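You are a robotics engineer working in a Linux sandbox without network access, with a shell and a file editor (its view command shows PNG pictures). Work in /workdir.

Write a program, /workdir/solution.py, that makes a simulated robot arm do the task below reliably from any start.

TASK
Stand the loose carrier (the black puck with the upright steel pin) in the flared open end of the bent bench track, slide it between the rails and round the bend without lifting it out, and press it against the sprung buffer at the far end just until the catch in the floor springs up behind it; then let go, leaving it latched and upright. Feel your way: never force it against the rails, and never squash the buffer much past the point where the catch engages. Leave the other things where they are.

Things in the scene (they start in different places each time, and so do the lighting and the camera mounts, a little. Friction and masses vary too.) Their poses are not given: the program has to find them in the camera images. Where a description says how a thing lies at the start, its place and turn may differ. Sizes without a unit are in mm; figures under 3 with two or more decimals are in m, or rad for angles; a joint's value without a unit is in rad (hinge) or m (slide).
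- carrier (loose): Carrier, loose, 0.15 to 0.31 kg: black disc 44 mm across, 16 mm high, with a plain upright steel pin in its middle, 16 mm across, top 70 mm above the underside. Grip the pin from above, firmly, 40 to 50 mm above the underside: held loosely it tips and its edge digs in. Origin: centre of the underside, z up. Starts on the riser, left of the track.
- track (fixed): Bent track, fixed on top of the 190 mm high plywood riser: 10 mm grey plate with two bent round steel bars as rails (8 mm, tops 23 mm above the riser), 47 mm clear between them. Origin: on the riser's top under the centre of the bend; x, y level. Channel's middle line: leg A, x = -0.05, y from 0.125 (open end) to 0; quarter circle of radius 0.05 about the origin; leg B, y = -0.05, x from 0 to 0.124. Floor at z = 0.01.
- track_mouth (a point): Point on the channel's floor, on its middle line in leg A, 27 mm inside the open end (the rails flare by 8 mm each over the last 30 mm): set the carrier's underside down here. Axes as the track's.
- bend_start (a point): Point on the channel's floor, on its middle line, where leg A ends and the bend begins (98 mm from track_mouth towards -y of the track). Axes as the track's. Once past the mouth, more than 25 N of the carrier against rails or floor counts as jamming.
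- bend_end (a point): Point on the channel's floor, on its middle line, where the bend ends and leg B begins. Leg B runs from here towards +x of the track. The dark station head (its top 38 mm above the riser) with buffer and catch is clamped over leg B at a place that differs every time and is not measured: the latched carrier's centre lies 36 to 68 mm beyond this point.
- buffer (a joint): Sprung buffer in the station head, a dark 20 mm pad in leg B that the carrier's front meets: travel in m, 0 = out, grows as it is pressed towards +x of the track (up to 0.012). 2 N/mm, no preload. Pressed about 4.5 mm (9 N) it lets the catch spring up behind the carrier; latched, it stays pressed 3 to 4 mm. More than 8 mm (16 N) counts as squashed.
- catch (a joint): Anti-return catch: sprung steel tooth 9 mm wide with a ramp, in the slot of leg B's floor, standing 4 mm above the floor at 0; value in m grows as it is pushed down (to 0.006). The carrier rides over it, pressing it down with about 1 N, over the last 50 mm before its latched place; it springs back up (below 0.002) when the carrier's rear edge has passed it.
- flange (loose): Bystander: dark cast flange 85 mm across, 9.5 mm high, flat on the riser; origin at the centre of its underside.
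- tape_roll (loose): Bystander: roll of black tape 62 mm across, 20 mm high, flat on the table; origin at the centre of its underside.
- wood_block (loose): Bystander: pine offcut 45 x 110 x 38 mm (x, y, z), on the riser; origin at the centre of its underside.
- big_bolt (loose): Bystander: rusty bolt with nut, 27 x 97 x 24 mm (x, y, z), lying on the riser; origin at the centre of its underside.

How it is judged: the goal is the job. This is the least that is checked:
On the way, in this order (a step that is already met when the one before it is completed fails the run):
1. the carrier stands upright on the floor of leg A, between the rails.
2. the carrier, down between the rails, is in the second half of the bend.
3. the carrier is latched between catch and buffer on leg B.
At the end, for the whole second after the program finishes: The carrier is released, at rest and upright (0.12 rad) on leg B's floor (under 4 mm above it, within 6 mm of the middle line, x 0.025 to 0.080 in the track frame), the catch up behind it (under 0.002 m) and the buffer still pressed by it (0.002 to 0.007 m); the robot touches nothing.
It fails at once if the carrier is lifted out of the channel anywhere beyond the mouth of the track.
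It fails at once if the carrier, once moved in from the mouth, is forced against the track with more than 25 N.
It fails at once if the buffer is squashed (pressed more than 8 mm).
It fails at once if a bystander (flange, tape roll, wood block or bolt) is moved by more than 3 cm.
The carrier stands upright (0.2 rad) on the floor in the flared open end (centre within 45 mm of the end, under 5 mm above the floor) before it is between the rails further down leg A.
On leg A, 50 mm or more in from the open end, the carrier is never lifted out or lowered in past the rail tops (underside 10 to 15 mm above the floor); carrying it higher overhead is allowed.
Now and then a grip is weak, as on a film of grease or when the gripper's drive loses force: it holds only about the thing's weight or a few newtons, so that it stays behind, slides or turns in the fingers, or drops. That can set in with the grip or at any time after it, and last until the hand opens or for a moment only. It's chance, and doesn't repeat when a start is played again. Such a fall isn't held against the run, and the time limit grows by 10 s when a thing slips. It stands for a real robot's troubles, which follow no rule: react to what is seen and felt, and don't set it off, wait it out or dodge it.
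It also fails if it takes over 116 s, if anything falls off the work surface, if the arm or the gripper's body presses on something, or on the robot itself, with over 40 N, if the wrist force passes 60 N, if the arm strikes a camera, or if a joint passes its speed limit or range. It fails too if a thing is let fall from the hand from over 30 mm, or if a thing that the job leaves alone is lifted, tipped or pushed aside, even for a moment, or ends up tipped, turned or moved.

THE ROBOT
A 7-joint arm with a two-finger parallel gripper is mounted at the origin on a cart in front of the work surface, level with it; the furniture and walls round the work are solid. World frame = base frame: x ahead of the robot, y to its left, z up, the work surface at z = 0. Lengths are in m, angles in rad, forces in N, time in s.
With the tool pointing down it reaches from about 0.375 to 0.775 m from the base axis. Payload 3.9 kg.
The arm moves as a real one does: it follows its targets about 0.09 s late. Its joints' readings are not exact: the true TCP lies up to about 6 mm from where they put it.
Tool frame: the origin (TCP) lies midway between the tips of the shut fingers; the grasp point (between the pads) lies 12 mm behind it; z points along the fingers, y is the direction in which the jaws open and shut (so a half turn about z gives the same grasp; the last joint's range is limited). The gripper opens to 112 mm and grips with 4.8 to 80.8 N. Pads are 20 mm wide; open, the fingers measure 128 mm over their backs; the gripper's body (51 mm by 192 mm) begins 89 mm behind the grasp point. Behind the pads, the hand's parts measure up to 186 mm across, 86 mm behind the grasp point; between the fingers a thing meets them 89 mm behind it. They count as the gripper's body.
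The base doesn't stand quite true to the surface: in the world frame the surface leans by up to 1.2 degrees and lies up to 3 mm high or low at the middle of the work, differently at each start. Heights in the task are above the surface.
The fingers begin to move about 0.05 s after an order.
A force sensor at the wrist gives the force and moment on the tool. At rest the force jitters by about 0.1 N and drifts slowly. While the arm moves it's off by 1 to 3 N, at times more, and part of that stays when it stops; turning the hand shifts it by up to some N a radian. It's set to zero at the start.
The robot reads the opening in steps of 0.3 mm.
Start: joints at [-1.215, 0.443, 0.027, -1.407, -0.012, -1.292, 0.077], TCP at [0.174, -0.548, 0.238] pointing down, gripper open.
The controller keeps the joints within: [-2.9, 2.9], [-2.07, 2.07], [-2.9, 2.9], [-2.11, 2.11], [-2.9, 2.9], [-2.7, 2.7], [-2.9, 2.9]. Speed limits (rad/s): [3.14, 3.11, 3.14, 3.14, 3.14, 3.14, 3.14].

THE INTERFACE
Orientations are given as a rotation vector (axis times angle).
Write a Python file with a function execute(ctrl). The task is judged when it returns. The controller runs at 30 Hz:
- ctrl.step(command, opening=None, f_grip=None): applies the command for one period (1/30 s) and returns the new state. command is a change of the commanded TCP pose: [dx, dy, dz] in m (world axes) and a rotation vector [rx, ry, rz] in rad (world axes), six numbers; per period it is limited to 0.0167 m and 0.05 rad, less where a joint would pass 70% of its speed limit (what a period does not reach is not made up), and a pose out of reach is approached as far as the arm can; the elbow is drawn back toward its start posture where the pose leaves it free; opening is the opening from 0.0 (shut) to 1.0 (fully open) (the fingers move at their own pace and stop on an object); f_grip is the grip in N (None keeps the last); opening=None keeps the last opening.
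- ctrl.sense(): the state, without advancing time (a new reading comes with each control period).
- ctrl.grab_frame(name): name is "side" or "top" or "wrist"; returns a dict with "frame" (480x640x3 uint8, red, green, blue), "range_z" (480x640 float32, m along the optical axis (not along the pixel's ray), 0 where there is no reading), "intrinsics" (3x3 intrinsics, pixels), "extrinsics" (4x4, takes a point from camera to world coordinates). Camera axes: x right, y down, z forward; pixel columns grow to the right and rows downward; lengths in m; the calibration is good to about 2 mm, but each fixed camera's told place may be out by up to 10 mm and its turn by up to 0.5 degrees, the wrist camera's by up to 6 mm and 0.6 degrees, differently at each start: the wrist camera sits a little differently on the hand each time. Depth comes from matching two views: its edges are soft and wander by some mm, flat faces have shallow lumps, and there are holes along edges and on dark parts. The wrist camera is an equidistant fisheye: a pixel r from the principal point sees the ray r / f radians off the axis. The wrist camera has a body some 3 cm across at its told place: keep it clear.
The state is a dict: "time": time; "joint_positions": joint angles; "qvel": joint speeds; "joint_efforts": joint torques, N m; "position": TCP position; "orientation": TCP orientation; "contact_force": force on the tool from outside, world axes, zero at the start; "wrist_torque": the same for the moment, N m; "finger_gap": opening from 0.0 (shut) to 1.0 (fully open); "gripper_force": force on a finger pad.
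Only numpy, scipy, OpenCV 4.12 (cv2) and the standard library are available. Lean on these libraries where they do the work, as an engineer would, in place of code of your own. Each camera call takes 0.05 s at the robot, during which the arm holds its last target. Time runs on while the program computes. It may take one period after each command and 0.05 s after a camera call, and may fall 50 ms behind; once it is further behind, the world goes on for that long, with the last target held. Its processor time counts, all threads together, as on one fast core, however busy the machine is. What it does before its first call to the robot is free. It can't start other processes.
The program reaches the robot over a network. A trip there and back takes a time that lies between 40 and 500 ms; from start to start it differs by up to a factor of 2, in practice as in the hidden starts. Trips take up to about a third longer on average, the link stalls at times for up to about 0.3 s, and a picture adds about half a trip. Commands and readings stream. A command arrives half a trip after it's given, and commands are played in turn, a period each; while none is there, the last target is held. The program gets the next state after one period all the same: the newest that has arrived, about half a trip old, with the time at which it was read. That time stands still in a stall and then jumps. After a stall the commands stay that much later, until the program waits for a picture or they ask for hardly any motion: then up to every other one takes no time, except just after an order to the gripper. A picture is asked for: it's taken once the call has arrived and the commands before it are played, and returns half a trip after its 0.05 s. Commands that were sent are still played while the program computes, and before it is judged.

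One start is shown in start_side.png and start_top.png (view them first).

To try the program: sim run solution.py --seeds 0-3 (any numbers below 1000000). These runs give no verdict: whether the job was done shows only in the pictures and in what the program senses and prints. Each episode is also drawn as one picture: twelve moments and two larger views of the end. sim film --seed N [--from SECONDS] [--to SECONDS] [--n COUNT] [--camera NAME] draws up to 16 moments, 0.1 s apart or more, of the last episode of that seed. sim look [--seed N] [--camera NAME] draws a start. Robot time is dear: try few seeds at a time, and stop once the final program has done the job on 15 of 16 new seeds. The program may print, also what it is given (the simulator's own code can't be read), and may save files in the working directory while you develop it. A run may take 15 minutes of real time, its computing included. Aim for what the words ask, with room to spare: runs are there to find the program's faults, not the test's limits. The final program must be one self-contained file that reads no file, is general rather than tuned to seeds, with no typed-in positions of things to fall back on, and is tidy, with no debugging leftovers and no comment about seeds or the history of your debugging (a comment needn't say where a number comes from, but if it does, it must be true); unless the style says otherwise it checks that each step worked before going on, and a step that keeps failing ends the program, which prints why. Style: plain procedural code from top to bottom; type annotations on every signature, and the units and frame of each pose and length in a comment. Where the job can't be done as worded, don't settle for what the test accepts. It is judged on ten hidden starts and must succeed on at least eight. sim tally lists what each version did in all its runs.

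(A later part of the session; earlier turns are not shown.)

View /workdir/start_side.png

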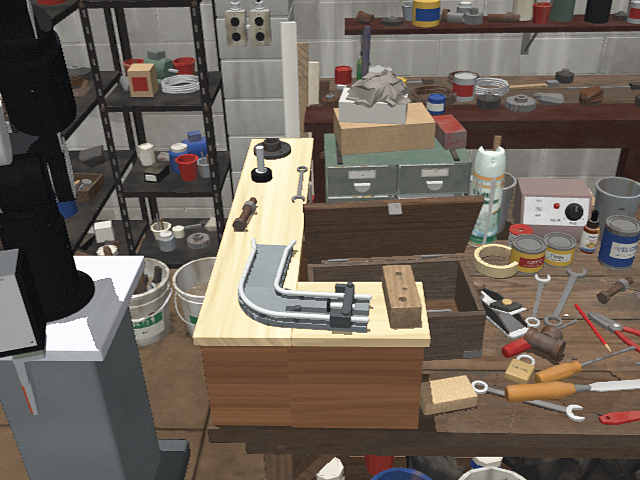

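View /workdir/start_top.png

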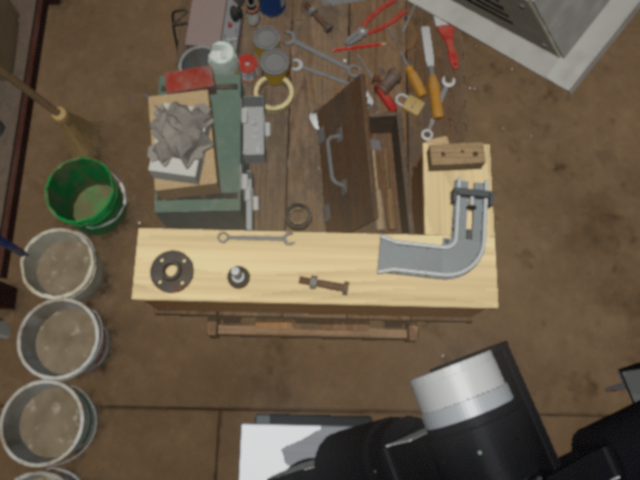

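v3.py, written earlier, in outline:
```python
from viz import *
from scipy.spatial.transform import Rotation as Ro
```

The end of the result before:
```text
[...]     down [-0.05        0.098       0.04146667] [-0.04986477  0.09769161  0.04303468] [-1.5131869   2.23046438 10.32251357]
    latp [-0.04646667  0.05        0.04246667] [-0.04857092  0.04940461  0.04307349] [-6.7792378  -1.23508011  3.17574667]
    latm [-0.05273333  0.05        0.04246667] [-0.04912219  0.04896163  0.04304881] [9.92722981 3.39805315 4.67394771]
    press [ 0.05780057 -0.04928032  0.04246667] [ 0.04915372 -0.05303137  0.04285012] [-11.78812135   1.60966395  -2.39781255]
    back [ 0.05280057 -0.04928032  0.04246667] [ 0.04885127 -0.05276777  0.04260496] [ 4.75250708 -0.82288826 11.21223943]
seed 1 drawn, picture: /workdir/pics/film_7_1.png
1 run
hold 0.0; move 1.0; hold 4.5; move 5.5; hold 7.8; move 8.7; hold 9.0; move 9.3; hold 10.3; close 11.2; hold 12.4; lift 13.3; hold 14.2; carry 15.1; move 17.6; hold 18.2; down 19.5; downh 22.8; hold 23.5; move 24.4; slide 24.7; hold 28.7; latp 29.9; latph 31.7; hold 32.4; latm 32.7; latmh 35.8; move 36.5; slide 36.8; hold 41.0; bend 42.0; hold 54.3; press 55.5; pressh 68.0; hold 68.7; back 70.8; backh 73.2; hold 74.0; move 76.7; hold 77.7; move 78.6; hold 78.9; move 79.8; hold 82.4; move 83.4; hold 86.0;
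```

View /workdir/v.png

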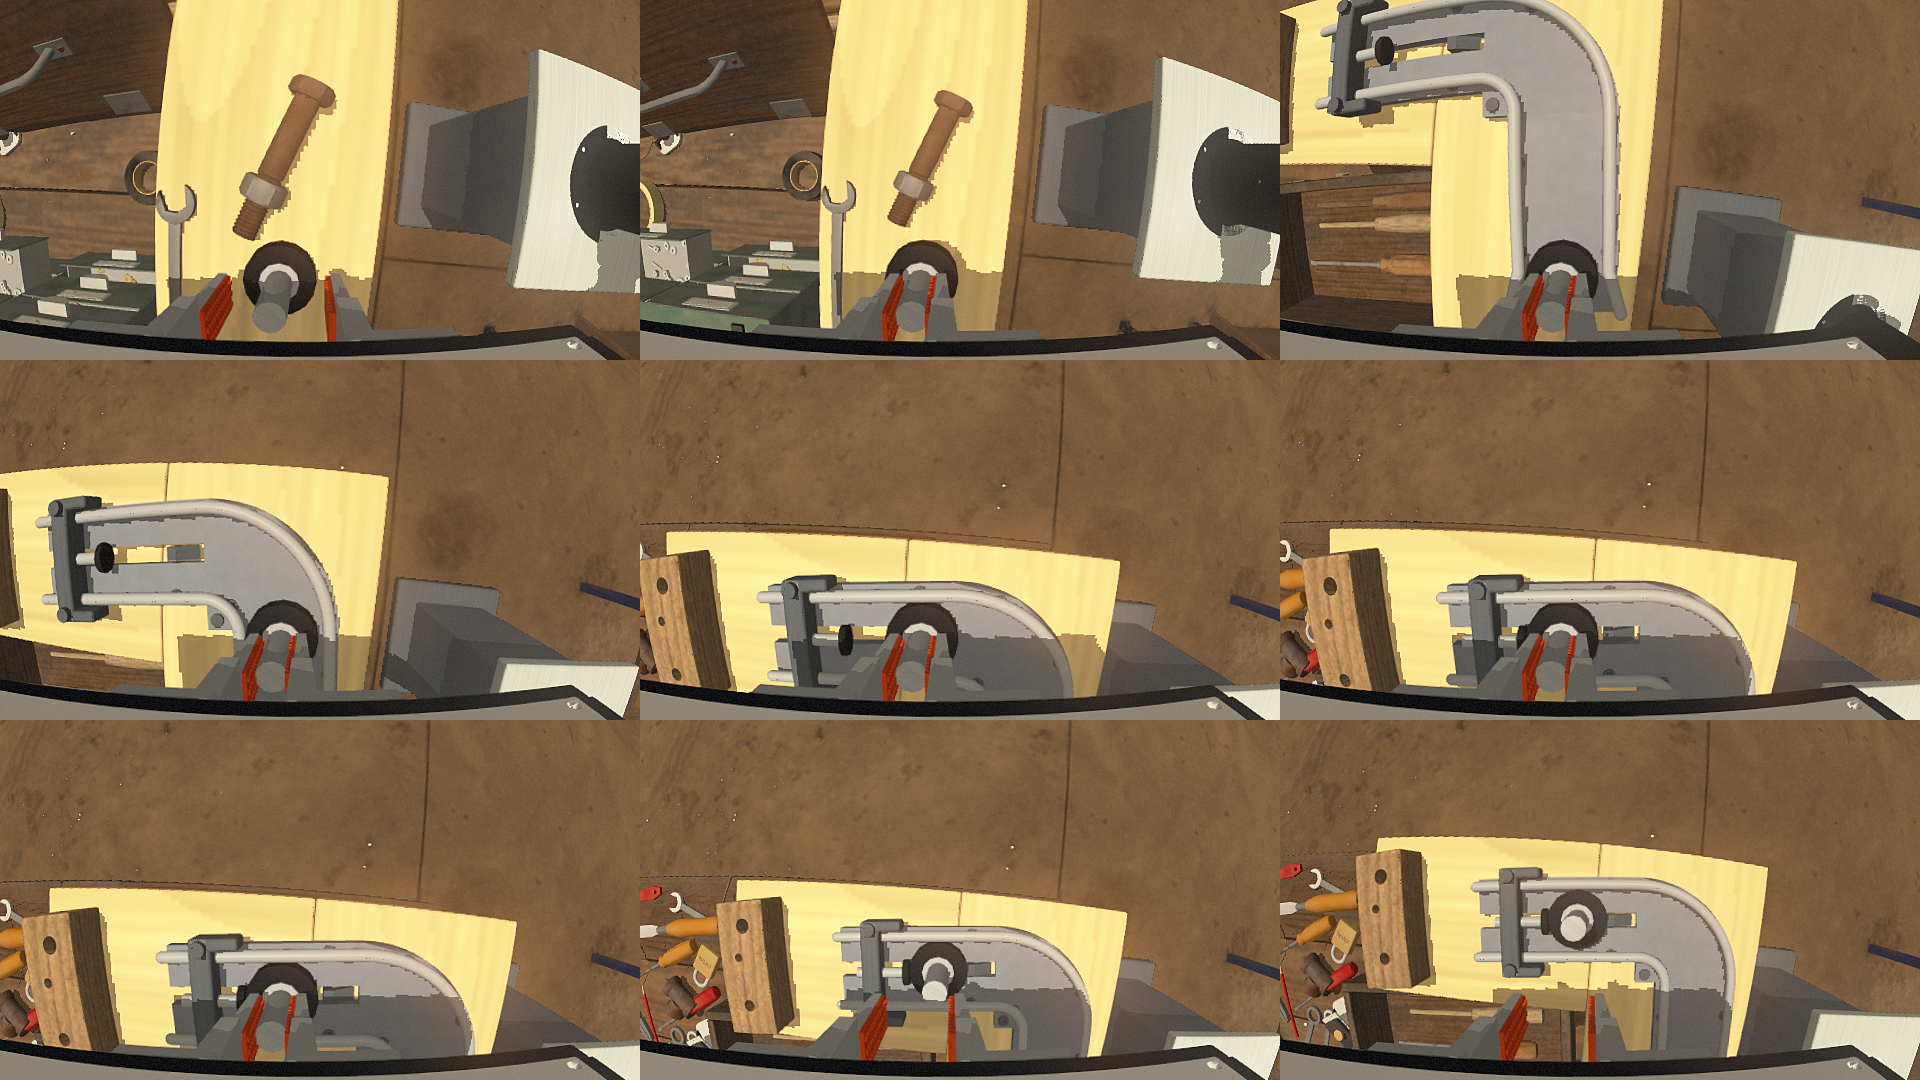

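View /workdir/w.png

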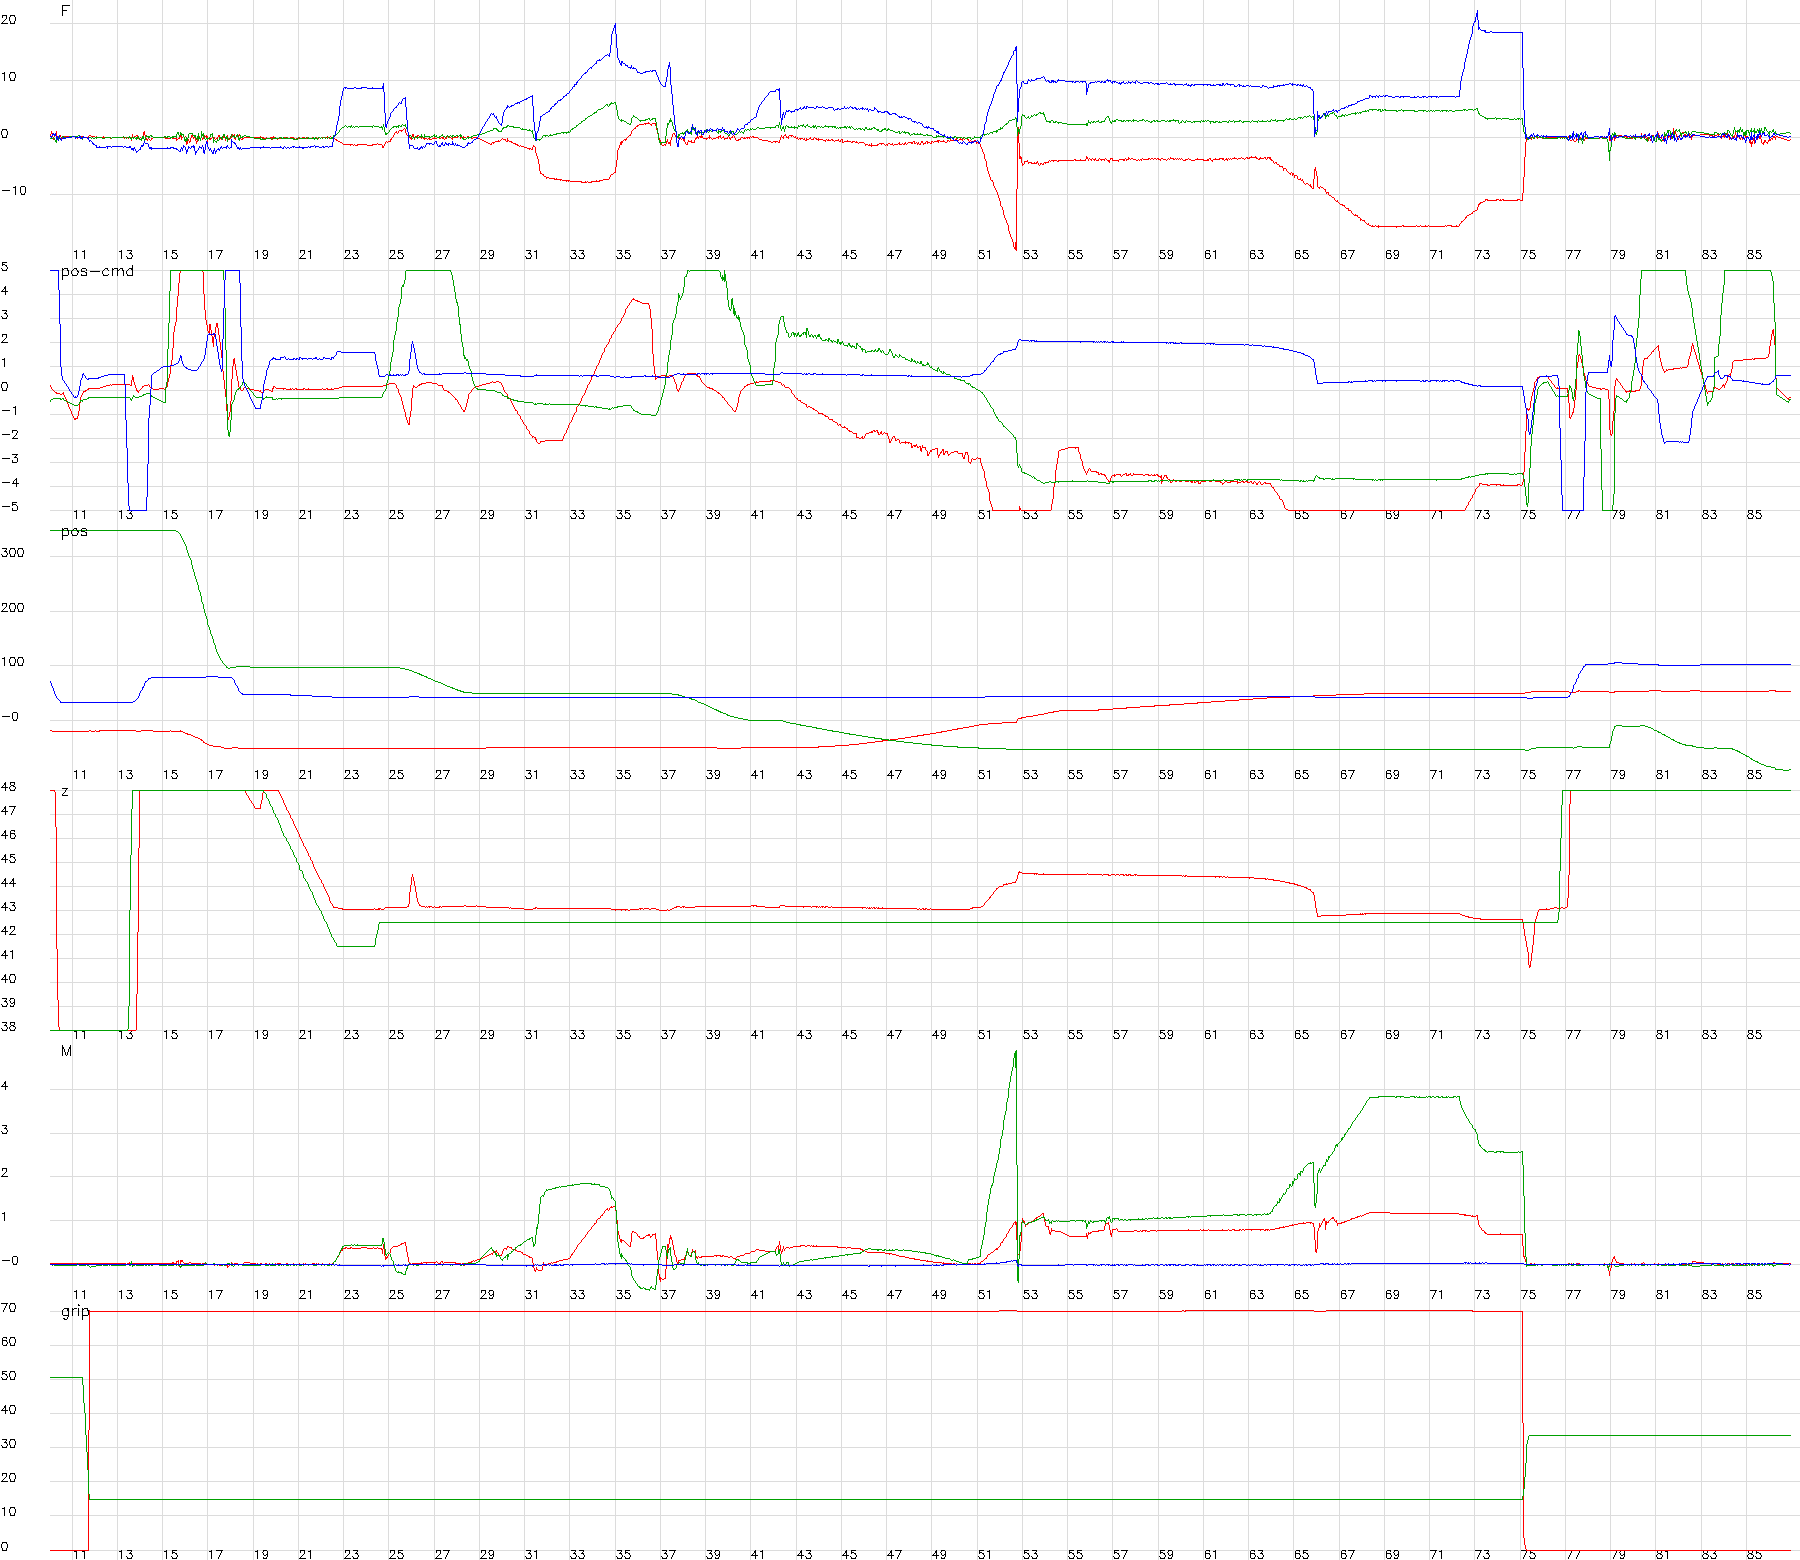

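```bash
cd /workdir; cat > v4.py <<'E'
from v3 import *
np.set_printoptions(linewidth=200,suppress=True,precision=2)
R=Ro.from_rotvec(p[3:]).inv()
for i,l in enumerate(log):
    s=l[3];t=s['time']
    if (50<t<54 and i%4==0) or ((54<t<77 or 22<t<38) and i%15==0) or 65.4<t<66.1:
        e=R.apply((Ro.from_rotvec(s['orientation'])*Ro.from_rotvec(l[2]).inv()).as_rotvec())
        print('%.2f'%t,l[0][:5],'cmd',R.apply(l[1]-p[:3])*1e3,'pos',R.apply(s['position']-p[:3])*1e3,'rot mrad',e*1e3,'F',R.apply(s['contact_force']),'M',R.apply(s['wrist_torque']),'%.1f'%(s['finger_gap']*112))
E
python3 v4.py; sim film --seed 1 --from 50 --to 67 --n 8 --camera side
```

```text
22.20 down cmd [-50.    98.    42.53] pos [-49.96  97.64  43.84] rot mrad [-1.36  0.02 -0.04] F [-0.05 -0.1  -1.5 ] M [ 0.   -0.01 -0.  ] 14.9
22.70 down cmd [-50.    98.    41.53] pos [-49.92  97.66  43.1 ] rot mrad [-1.4  -0.13  0.03] F [-0.5   0.5   1.84] M [ 0.12  0.13 -0.01] 14.9
23.20 downh cmd [-50.    98.    41.47] pos [-49.87  97.71  43.02] rot mrad [-1.56 -0.63  0.18] F [-1.27  1.95  8.69] M [ 0.38  0.44 -0.03] 14.9
23.69 hold cmd [-50.    98.    41.47] pos [-49.86  97.7   43.03] rot mrad [-1.59 -0.66  0.19] F [-1.25  1.95  8.66] M [ 0.36  0.44 -0.03] 14.9
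24.57 move cmd [-50.    98.    42.44] pos [-49.85  97.7   43.03] rot mrad [-1.59 -0.66  0.2 ] F [-1.27  1.83  8.61] M [ 0.37  0.43 -0.03] 14.9
25.09 slide cmd [-50.    96.41  42.47] pos [-49.72  97.46  43.1 ] rot mrad [-1.59 -0.98 -0.19] F [-0.33  1.36  4.23] M [ 0.32  0.19 -0.02] 14.9
25.57 slide cmd [-50.    91.41  42.47] pos [-50.4   95.6   43.09] rot mrad [-1.39 -1.18 -1.72] F [1.2  2.2  6.44] M [ 0.47 -0.21 -0.01] 14.9
26.10 slide cmd [-50.    83.76  42.47] pos [-49.79  88.9   44.3 ] rot mrad [-2.92 -4.63 -0.16] F [ 0.5   0.02 -1.64] M [ 0.02 -0.02  0.  ] 14.9
26.59 slide cmd [-50.    74.63  42.47] pos [-49.71  80.93  43.14] rot mrad [-2.01  0.06  1.44] F [-0.17  0.56 -1.75] M [ 0.04 -0.01 -0.  ] 14.9
27.10 slide cmd [-50.    65.4   42.47] pos [-49.75  71.77  43.12] rot mrad [-2.43  0.48  1.53] F [-0.12  0.25 -0.76] M [ 0.07 -0.01 -0.  ] 14.9
27.59 slide cmd [-50.    57.48  42.47] pos [-50.04  63.27  43.14] rot mrad [-1.66  0.13 -0.16] F [ 0.11  0.32 -1.16] M [ 0.05 -0.01 -0.  ] 14.9
28.07 slide cmd [-50.    52.07  42.47] pos [-50.52  55.49  43.15] rot mrad [-1.83  0.25 -1.84] F [ 0.18  0.12 -1.34] M [ 0.03 -0.01  0.  ] 14.9
28.58 slide cmd [-50.    50.01  42.47] pos [-50.13  50.96  43.16] rot mrad [-1.18 -0.1  -0.96] F [ 0.02  0.01 -1.03] M [ 0.04  0.01 -0.01] 14.9
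29.57 hold cmd [-50.    50.    42.47] pos [-49.67  49.98  43.11] rot mrad [-0.26 -0.11  0.47] F [-0.84  1.22  4.12] M [ 0.23  0.31 -0.03] 14.9
30.06 latp cmd [-49.67  50.    42.47] pos [-49.58  49.78  43.11] rot mrad [-0.96  0.18  0.67] F [-0.24  1.57  3.9 ] M [ 0.32  0.13 -0.01] 14.9
30.56 latp cmd [-48.67  50.    42.47] pos [-49.41  49.57  43.07] rot mrad [-1.39  0.47  0.1 ] F [-1.06  1.82  5.84] M [ 0.34  0.35 -0.03] 14.9
31.07 latp cmd [-47.67  50.    42.47] pos [-49.2   49.49  43.03] rot mrad [-1.82  0.78 -0.16] F [-1.73  1.45  6.84] M [ 0.21  0.54 -0.04] 14.9
31.54 latp cmd [-46.67  50.    42.47] pos [-48.79  49.41  43.09] rot mrad [-2.11  0.66 -0.56] F [-3.18 -0.04  0.63] M [-0.06  0.84 -0.01] 14.9
32.06 latph cmd [-46.47  50.    42.47] pos [-48.58  49.41  43.07] rot mrad [-1.12  3.95 -0.92] F [-7.09  0.28  4.62] M [ 0.01  1.71 -0.01] 14.9
32.58 hold cmd [-46.47  50.    42.47] pos [-48.57  49.41  43.06] rot mrad [-1.03  4.24 -0.88] F [-7.3   0.74  6.59] M [ 0.09  1.77 -0.01] 14.9
33.08 latm cmd [-47.27  50.    42.47] pos [-48.57  49.39  43.05] rot mrad [-0.92  4.43 -0.88] F [-7.65  1.37  8.43] M [ 0.22  1.82 -0.01] 14.9
33.58 latm cmd [-48.27  50.    42.47] pos [-48.57  49.35  43.05] rot mrad [-0.71  4.41 -1.02] F [-7.82  2.81 10.88] M [ 0.57  1.85 -0.  ] 14.9
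34.08 latm cmd [-49.27  50.    42.47] pos [-48.56  49.29  43.06] rot mrad [-0.56  4.33 -1.19] F [-7.75  4.19 12.94] M [0.91 1.84 0.01] 14.9
34.55 latm cmd [-50.27  50.    42.47] pos [-48.57  49.25  43.05] rot mrad [-0.44  4.27 -1.36] F [-7.45  5.52 14.21] M [1.19 1.77 0.01] 14.9
35.07 latm cmd [-51.27  50.    42.47] pos [-48.64  49.27  43.02] rot mrad [-0.41  4.19 -1.38] F [-4.65  5.22 16.59] M [1.11 1.12 0.02] 14.9
35.56 latm cmd [-52.27  50.    42.47] pos [-48.81  49.35  43.  ] rot mrad [-0.89  2.98 -0.33] F [ 0.03  2.54 12.68] M [0.47 0.02 0.02] 14.9
36.08 latmh cmd [-52.73  50.    42.47] pos [-49.06  49.03  43.05] rot mrad [-1.6   1.05 -0.41] F [ 2.38  3.07 11.52] M [ 0.63 -0.51 -0.  ] 14.9
36.58 move cmd [-52.37  50.    42.47] pos [-49.14  48.97  43.04] rot mrad [-1.64  0.9  -0.53] F [ 2.27  3.02 11.75] M [ 0.62 -0.53 -0.01] 14.9
37.05 slide cmd [-49.6   49.5   42.47] pos [-49.02  49.14  42.99] rot mrad [-1.88  1.25  0.56] F [-0.97 -0.94  9.26] M [-0.33  0.31 -0.01] 14.9
37.54 slide cmd [-49.6   45.94  42.47] pos [-49.02  48.63  43.06] rot mrad [-1.8   0.92 -0.34] F [0.38 2.36 6.32] M [ 0.5  -0.03 -0.02] 14.9
50.12 bend cmd [-12.65 -48.27  42.47] pos [-15.21 -47.81  43.02] rot mrad [-1.28  0.   -0.01] F [-0.45  0.06 -0.66] M [ 0.    0.07 -0.01] 14.9
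50.25 bend cmd [-11.62 -48.53  42.47] pos [-14.26 -48.11  43.03] rot mrad [-1.29  0.    0.  ] F [-0.1   0.06 -0.81] M [ 0.01  0.05 -0.  ] 14.9
50.38 bend cmd [-10.58 -48.78  42.47] pos [-13.3  -48.4   43.02] rot mrad [-1.28 -0.01 -0.01] F [-0.44 -0.08 -0.89] M [0.01 0.03 0.  ] 14.9
50.52 bend cmd [ -9.54 -49.    42.47] pos [-12.15 -48.71  43.02] rot mrad [-1.28  0.01 -0.02] F [-0.23 -0.09 -1.18] M [ 0.    0.01 -0.01] 14.9
50.63 bend cmd [ -8.49 -49.2   42.47] pos [-11.42 -48.91  43.03] rot mrad [-1.22  0.29 -0.02] F [-0.49  0.08 -0.79] M [0.02 0.11 0.  ] 14.9
50.78 bend cmd [ -7.44 -49.38  42.47] pos [-10.3  -49.24  43.08] rot mrad [-1.32  0.29 -0.12] F [-0.69 -0.2  -0.73] M [ 0.01  0.12 -0.  ] 14.9
50.91 bend cmd [ -6.39 -49.54  42.47] pos [ -9.29 -49.44  43.1 ] rot mrad [-1.34  0.22 -0.08] F [-0.51  0.13 -0.63] M [ 0.02  0.14 -0.01] 14.9
51.05 bend cmd [ -5.33 -49.67  42.47] pos [ -8.18 -49.67  43.1 ] rot mrad [-1.37  0.19 -0.12] F [-0.95 -0.01 -0.74] M [0.01 0.16 0.  ] 14.9
51.17 bend cmd [ -4.27 -49.78  42.47] pos [ -7.23 -49.84  43.12] rot mrad [-1.34  0.27 -0.14] F [-1.44  0.25 -0.14] M [ 0.03  0.29 -0.  ] 14.9
51.33 bend cmd [ -3.2  -49.87  42.47] pos [ -6.62 -50.11  43.25] rot mrad [-1.29  1.39 -0.46] F [-3.14  0.54  1.6 ] M [0.11 0.72 0.  ] 14.9
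51.43 bend cmd [ -2.14 -49.94  42.47] pos [ -6.12 -50.33  43.37] rot mrad [-1.37  1.99 -0.68] F [-4.76  0.5   3.52] M [0.16 1.12 0.01] 14.9
51.57 bend cmd [ -1.07 -49.98  42.47] pos [ -5.61 -50.56  43.5 ] rot mrad [-1.34  2.99 -1.03] F [-6.6   0.68  5.36] M [0.23 1.56 0.02] 14.9
51.67 bend cmd [ -0.01 -50.    42.47] pos [ -5.23 -50.75  43.63] rot mrad [-1.32  3.86 -1.35] F [-7.52  0.8   6.62] M [0.27 1.81 0.02] 14.9
51.86 bend cmd [  1.1  -49.99  42.47] pos [ -4.61 -51.09  43.86] rot mrad [-1.32  5.26 -2.  ] F [-9.34  0.98  8.76] M [0.34 2.24 0.03] 14.9
51.98 bend cmd [  2.17 -49.98  42.47] pos [ -4.27 -51.27  43.97] rot mrad [-1.2   6.46 -2.44] F [-10.8    1.47   9.65] M [0.42 2.61 0.03] 14.9
52.11 bend cmd [  3.23 -49.96  42.47] pos [ -4.09 -51.36  44.  ] rot mrad [-0.82  8.07 -2.97] F [-12.32   1.61  10.74] M [0.49 2.97 0.04] 14.9
52.25 bend cmd [  4.3  -49.93  42.47] pos [ -3.85 -51.49  44.06] rot mrad [-0.46  9.79 -3.6 ] F [-14.29   2.36  11.96] M [0.61 3.46 0.05] 14.9
52.38 bend cmd [  5.37 -49.9   42.47] pos [ -3.71 -51.57  44.09] rot mrad [-0.08 11.44 -4.13] F [-15.54   2.63  12.8 ] M [0.72 3.86 0.07] 14.9
52.52 bend cmd [  6.43 -49.86  42.47] pos [ -3.53 -51.68  44.12] rot mrad [ 0.38 13.41 -4.82] F [-17.55   3.05  14.13] M [0.85 4.36 0.08] 14.9
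52.66 bend cmd [  7.5  -49.82  42.47] pos [ -3.38 -51.78  44.16] rot mrad [ 0.77 15.13 -5.45] F [-19.25   3.26  15.27] M [0.97 4.79 0.08] 14.9
52.79 bend cmd [  8.57 -49.78  42.47] pos [  1.05 -52.86  44.35] rot mrad [-2.72  6.88 -4.96] F [1.55 0.44 2.83] M [ 0.17 -0.31  0.  ] 14.9
52.92 bend cmd [  9.63 -49.77  42.47] pos [  4.64 -52.97  44.57] rot mrad [-3.81  2.13 -3.22] F [-3.75  1.52  8.87] M [ 0.41  0.74 -0.  ] 14.9
53.05 bend cmd [ 10.7  -49.73  42.47] pos [  5.52 -53.18  44.53] rot mrad [-3.84  1.5  -4.25] F [-4.74  3.9   9.82] M [ 0.98  0.96 -0.03] 14.9
53.14 bend cmd [ 11.77 -49.68  42.47] pos [  6.43 -53.15  44.53] rot mrad [-3.67  0.92 -4.34] F [-4.27  3.53  9.5 ] M [ 0.87  0.9  -0.03] 14.9
53.33 bend cmd [ 12.83 -49.63  42.47] pos [  7.68 -53.18  44.51] rot mrad [-2.99  0.96 -5.12] F [-4.44  3.43 10.02] M [ 0.96  0.95 -0.03] 14.9
53.44 bend cmd [ 13.9  -49.58  42.47] pos [  8.5  -53.21  44.52] rot mrad [-2.63  0.85 -5.63] F [-4.57  3.75 10.06] M [ 0.99  0.98 -0.03] 14.9
53.58 bend cmd [ 14.97 -49.53  42.47] pos [  9.44 -53.22  44.51] rot mrad [-2.17  0.76 -6.18] F [-4.52  3.92 10.18] M [ 1.04  1.01 -0.03] 14.9
53.73 bend cmd [ 16.03 -49.48  42.47] pos [ 10.48 -53.23  44.49] rot mrad [-1.65  0.68 -6.82] F [-4.62  4.29 10.43] M [ 1.09  1.04 -0.03] 14.9
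53.86 bend cmd [ 17.1  -49.42  42.47] pos [ 11.41 -53.25  44.5 ] rot mrad [-1.2   0.58 -7.42] F [-4.48  4.19 10.54] M [ 1.14  1.07 -0.03] 14.9
53.99 bend cmd [ 18.17 -49.36  42.47] pos [ 12.39 -53.24  44.49] rot mrad [-0.87  0.45 -7.85] F [-4.29  3.95 10.54] M [ 1.    1.07 -0.02] 14.9
54.02 bend cmd [ 18.43 -49.35  42.47] pos [ 12.81 -53.21  44.49] rot mrad [-0.93  0.15 -7.78] F [-4.57  3.43 10.04] M [ 0.94  1.03 -0.02] 14.9
54.52 hold cmd [ 20.3  -49.28  42.47] pos [ 17.09 -53.11  44.48] rot mrad [-1.21 -0.64 -7.75] F [-4.08  2.84  9.74] M [ 0.75  1.   -0.02] 14.9
55.42 hold cmd [ 20.3  -49.28  42.47] pos [ 17.89 -53.08  44.47] rot mrad [-1.23 -0.75 -7.59] F [-3.95  2.34  9.86] M [ 0.64  1.   -0.01] 14.9
55.93 press cmd [ 21.7  -49.28  42.47] pos [ 18.38 -53.08  44.48] rot mrad [-1.4  -1.06 -7.68] F [-3.95  2.98  9.21] M [ 0.74  0.97 -0.01] 14.9
56.42 press cmd [ 23.2  -49.28  42.47] pos [ 19.7  -53.11  44.46] rot mrad [-0.85 -0.89 -8.08] F [-3.75  2.74  9.87] M [ 0.77  0.99 -0.01] 14.9
56.92 press cmd [ 24.7  -49.28  42.47] pos [ 21.05 -53.08  44.47] rot mrad [-0.66 -0.63 -8.16] F [-3.74  2.41  9.66] M [ 0.64  0.97 -0.01] 14.9
57.40 press cmd [ 26.2  -49.28  42.47] pos [ 22.61 -53.08  44.46] rot mrad [-1.14 -0.61 -7.67] F [-3.88  2.77  9.66] M [ 0.76  1.02 -0.01] 14.9
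57.93 press cmd [ 27.7  -49.28  42.47] pos [ 24.2  -53.09  44.46] rot mrad [-1.13 -0.57 -7.66] F [-3.89  2.89  9.71] M [ 0.76  1.03 -0.01] 14.9
58.42 press cmd [ 29.2  -49.28  42.47] pos [ 25.66 -53.08  44.45] rot mrad [-1.09 -0.53 -7.67] F [-3.89  2.92  9.69] M [ 0.76  1.04 -0.01] 14.9
58.93 press cmd [ 30.7  -49.28  42.47] pos [ 27.17 -53.06  44.44] rot mrad [-1.04 -0.47 -7.64] F [-3.77  2.97  9.46] M [ 0.76  1.06 -0.01] 14.9
59.42 press cmd [ 32.2  -49.28  42.47] pos [ 28.55 -53.06  44.43] rot mrad [-1.02 -0.49 -7.57] F [-3.79  2.94  9.58] M [ 0.78  1.04 -0.02] 14.9
59.92 press cmd [ 33.7  -49.28  42.47] pos [ 29.91 -53.06  44.42] rot mrad [-0.98 -0.41 -7.63] F [-3.78  2.74  9.39] M [ 0.77  1.08 -0.01] 14.9
60.42 press cmd [ 35.2  -49.28  42.47] pos [ 31.4  -53.05  44.39] rot mrad [-0.94 -0.35 -7.6 ] F [-3.86  2.88  9.07] M [ 0.78  1.08 -0.01] 14.9
60.93 press cmd [ 36.7  -49.28  42.47] pos [ 32.92 -53.05  44.4 ] rot mrad [-0.92 -0.34 -7.59] F [-3.79  2.94  9.28] M [ 0.78  1.09 -0.02] 14.9
61.43 press cmd [ 38.2  -49.28  42.47] pos [ 34.41 -53.04  44.39] rot mrad [-0.88 -0.3  -7.58] F [-3.84  2.84  9.21] M [ 0.79  1.11 -0.01] 14.9
61.89 press cmd [ 39.7  -49.28  42.47] pos [ 35.79 -53.03  44.38] rot mrad [-0.86 -0.28 -7.54] F [-3.72  2.88  9.52] M [ 0.78  1.14 -0.02] 14.9
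62.43 press cmd [ 41.2  -49.28  42.47] pos [ 37.4  -53.03  44.36] rot mrad [-0.8  -0.23 -7.55] F [-3.68  2.91  8.99] M [ 0.79  1.14 -0.01] 14.9
62.93 press cmd [ 42.7  -49.28  42.47] pos [ 38.88 -53.03  44.35] rot mrad [-0.79 -0.19 -7.56] F [-3.65  2.91  9.16] M [ 0.79  1.13 -0.02] 14.9
63.39 press cmd [ 44.2  -49.28  42.47] pos [ 40.26 -53.01  44.32] rot mrad [-0.72 -0.15 -7.52] F [-3.66  2.61  8.93] M [ 0.79  1.14 -0.01] 14.9
63.92 press cmd [ 45.7  -49.28  42.47] pos [ 41.81 -53.    44.28] rot mrad [-0.66 -0.01 -7.52] F [-3.56  2.88  8.75] M [ 0.79  1.17 -0.01] 14.9
64.42 press cmd [ 47.2  -49.28  42.47] pos [ 42.64 -53.03  44.19] rot mrad [-0.33  1.51 -7.82] F [-5.06  3.03  9.12] M [ 0.85  1.47 -0.01] 14.9
64.92 press cmd [ 48.7  -49.28  42.47] pos [ 43.43 -53.05  44.11] rot mrad [ 0.03  3.08 -8.14] F [-6.3   3.12  9.19] M [ 0.89  1.81 -0.01] 14.9
65.42 press cmd [ 50.2  -49.28  42.47] pos [ 44.25 -53.07  43.96] rot mrad [ 0.4   4.67 -8.43] F [-7.79  3.52  9.36] M [ 0.95  2.18 -0.01] 14.9
65.44 press cmd [ 50.3  -49.28  42.47] pos [ 44.26 -53.08  43.97] rot mrad [ 0.38  4.74 -8.44] F [-7.91  3.52  9.31] M [ 0.96  2.2  -0.01] 14.9
65.47 press cmd [ 50.4  -49.28  42.47] pos [ 44.33 -53.07  43.95] rot mrad [ 0.43  4.79 -8.49] F [-8.    3.64  8.92] M [ 0.95  2.22 -0.01] 14.9
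65.53 press cmd [ 50.5  -49.28  42.47] pos [ 44.43 -53.08  43.92] rot mrad [ 0.47  4.98 -8.54] F [-8.17  3.75  9.01] M [ 0.95  2.24 -0.01] 14.9
65.56 press cmd [ 50.6  -49.28  42.47] pos [ 44.47 -53.07  43.91] rot mrad [ 0.51  5.08 -8.52] F [-8.    3.59  9.11] M [ 0.96  2.25 -0.01] 14.9
65.57 press cmd [ 50.7  -49.28  42.47] pos [ 44.48 -53.07  43.92] rot mrad [ 0.51  5.1  -8.54] F [-8.13  3.59  9.1 ] M [ 0.96  2.27 -0.02] 14.9
65.60 press cmd [ 50.8  -49.28  42.47] pos [ 44.55 -53.08  43.91] rot mrad [ 0.52  5.15 -8.55] F [-8.1   3.66  8.98] M [ 0.96  2.28 -0.02] 14.9
65.67 press cmd [ 50.9  -49.28  42.47] pos [ 44.68 -53.07  43.87] rot mrad [ 0.6   5.35 -8.58] F [-8.22  3.7   8.83] M [ 0.95  2.31 -0.01] 14.9
65.69 press cmd [ 51.   -49.28  42.47] pos [ 44.71 -53.06  43.85] rot mrad [ 0.63  5.46 -8.58] F [-8.37  3.88  8.88] M [ 0.95  2.31 -0.01] 14.9
65.72 press cmd [ 51.1  -49.28  42.47] pos [ 44.77 -53.07  43.84] rot mrad [ 0.64  5.52 -8.63] F [-8.27  3.72  8.8 ] M [ 0.96  2.31 -0.01] 14.9
65.76 press cmd [ 51.2  -49.28  42.47] pos [ 44.85 -53.07  43.82] rot mrad [ 0.67  5.6  -8.63] F [-8.63  3.68  8.79] M [ 0.95  2.33 -0.01] 14.9
65.79 press cmd [ 51.3  -49.28  42.47] pos [ 44.91 -53.07  43.77] rot mrad [ 0.73  5.7  -8.67] F [-8.51  3.55  8.44] M [ 0.96  2.32 -0.02] 14.9
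65.83 press cmd [ 51.4  -49.28  42.47] pos [ 44.99 -53.06  43.74] rot mrad [ 0.76  5.81 -8.67] F [-8.96  3.71  8.49] M [ 0.94  2.33 -0.01] 14.9
65.87 press cmd [ 51.5  -49.28  42.47] pos [ 45.08 -53.06  43.72] rot mrad [ 0.78  5.84 -8.67] F [-8.88  3.66  8.13] M [ 0.94  2.34 -0.02] 14.9
65.88 press cmd [ 51.6  -49.28  42.47] pos [ 45.09 -53.07  43.7 ] rot mrad [ 0.8   5.91 -8.72] F [-8.82  3.55  8.05] M [ 0.94  2.34 -0.02] 14.9
65.92 press cmd [ 51.7  -49.28  42.47] pos [ 45.26 -53.03  43.57] rot mrad [ 0.9   5.78 -8.67] F [-5.85  2.89  0.28] M [ 0.8   1.4  -0.01] 14.9
65.96 press cmd [ 51.8  -49.28  42.47] pos [ 45.44 -52.89  43.23] rot mrad [ 1.18  6.09 -8.27] F [-5.17  0.95  1.51] M [0.31 1.3  0.  ] 14.9
65.99 press cmd [ 51.9  -49.28  42.47] pos [ 45.5  -52.83  42.97] rot mrad [ 1.46  6.43 -8.14] F [-6.37  0.6   1.2 ] M [0.28 1.5  0.  ] 14.9
66.03 press cmd [ 52.   -49.28  42.47] pos [ 45.57 -52.87  42.76] rot mrad [ 1.62  6.68 -8.16] F [-6.95  1.21  1.34] M [0.4  1.68 0.01] 14.9
66.07 press cmd [ 52.1  -49.28  42.47] pos [ 45.62 -52.89  42.73] rot mrad [ 1.67  6.76 -8.61] F [-8.4   2.82  4.52] M [0.71 2.04 0.01] 14.9
66.09 press cmd [ 52.2  -49.28  42.47] pos [ 45.68 -52.92  42.74] rot mrad [ 1.68  6.7  -8.71] F [-8.69  2.96  3.62] M [ 0.79  2.12 -0.  ] 14.9
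66.42 press cmd [ 53.2  -49.28  42.47] pos [ 46.03 -52.95  42.76] rot mrad [ 2.32  7.5  -9.5 ] F [-9.07  3.31  3.88] M [0.8  2.27 0.01] 14.9
66.92 press cmd [ 54.7  -49.28  42.47] pos [ 46.99 -52.96  42.77] rot mrad [ 2.08  9.03 -9.2 ] F [-11.11   3.44   4.4 ] M [0.89 2.69 0.01] 14.9
67.43 press cmd [ 56.2  -49.28  42.47] pos [ 47.74 -52.97  42.8 ] rot mrad [ 2.41 10.84 -9.5 ] F [-12.73   4.03   5.59] M [1.01 3.1  0.01] 14.9
67.93 press cmd [ 57.7  -49.28  42.47] pos [ 48.5  -53.01  42.82] rot mrad [ 2.72 12.44 -9.84] F [-14.2    4.31   6.49] M [1.11 3.49 0.02] 14.9
68.43 press cmd [ 57.8  -49.28  42.47] pos [ 49.15 -53.02  42.85] rot mrad [  3.01  13.88 -10.09] F [-15.56   4.87   7.28] M [1.19 3.82 0.02] 14.9
68.93 hold cmd [ 57.8  -49.28  42.47] pos [ 49.15 -53.02  42.84] rot mrad [  2.98  13.94 -10.09] F [-15.6    4.86   7.3 ] M [1.19 3.84 0.02] 14.9
69.80 hold cmd [ 57.8  -49.28  42.47] pos [ 49.16 -53.02  42.85] rot mrad [  2.95  13.91 -10.09] F [-15.53   4.71   7.21] M [1.16 3.83 0.02] 14.9
70.69 hold cmd [ 57.8  -49.28  42.47] pos [ 49.17 -53.02  42.85] rot mrad [  2.94  13.92 -10.06] F [-15.58   4.74   7.24] M [1.16 3.83 0.03] 14.9
71.17 back cmd [ 56.87 -49.28  42.47] pos [ 49.17 -53.02  42.85] rot mrad [  2.95  13.9  -10.07] F [-15.59   4.72   7.21] M [1.16 3.83 0.02] 14.9
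71.68 back cmd [ 55.87 -49.28  42.47] pos [ 49.17 -53.02  42.84] rot mrad [  2.96  13.92 -10.06] F [-15.54   4.77   7.18] M [1.17 3.83 0.02] 14.9
72.19 back cmd [ 54.87 -49.28  42.47] pos [ 49.18 -53.01  42.84] rot mrad [  2.96  13.91 -10.05] F [-15.61   4.8    7.2 ] M [1.16 3.83 0.01] 14.9
72.69 back cmd [ 53.87 -49.28  42.47] pos [ 49.04 -52.92  42.72] rot mrad [ 3.06 14.14 -9.95] F [-13.71   4.85  15.14] M [1.13 3.33 0.02] 14.9
73.19 back cmd [ 52.87 -49.28  42.47] pos [ 48.9  -52.82  42.63] rot mrad [ 3.   14.04 -8.6 ] F [-11.72   4.15  19.42] M [0.9  2.75 0.03] 14.9
73.69 backh cmd [ 52.8  -49.28  42.47] pos [ 48.84 -52.77  42.6 ] rot mrad [ 2.36 12.93 -7.85] F [-11.04   3.35  18.57] M [0.69 2.57 0.03] 14.9
74.19 hold cmd [ 52.8  -49.28  42.47] pos [ 48.84 -52.77  42.61] rot mrad [ 2.35 12.94 -7.84] F [-11.02   3.25  18.5 ] M [0.69 2.58 0.02] 14.9
75.09 hold cmd [ 52.8  -49.28  42.47] pos [ 48.85 -52.76  42.61] rot mrad [ 2.36 12.93 -7.82] F [-10.9    3.37  18.52] M [0.68 2.57 0.02] 14.9
75.58 hold cmd [ 52.8  -49.28  42.47] pos [ 52.8  -50.56  41.71] rot mrad [-0.76  2.33 -0.97] F [ 0.   -0.1   0.65] M [ 0.   -0.01 -0.  ] 33.5
76.08 hold cmd [ 52.8  -49.28  42.47] pos [ 53.37 -48.97  43.03] rot mrad [-0.78 -0.29  1.3 ] F [-0.12 -0.11  0.14] M [-0.   -0.01 -0.01] 33.5
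76.97 move cmd [ 52.8  -49.28  53.05] pos [ 52.87 -49.56  43.08] rot mrad [-1.32 -0.    0.08] F [-0.   -0.21  0.12] M [ 0.01 -0.01  0.01] 33.5
picture: /workdir/pics/part_0_1.png
```

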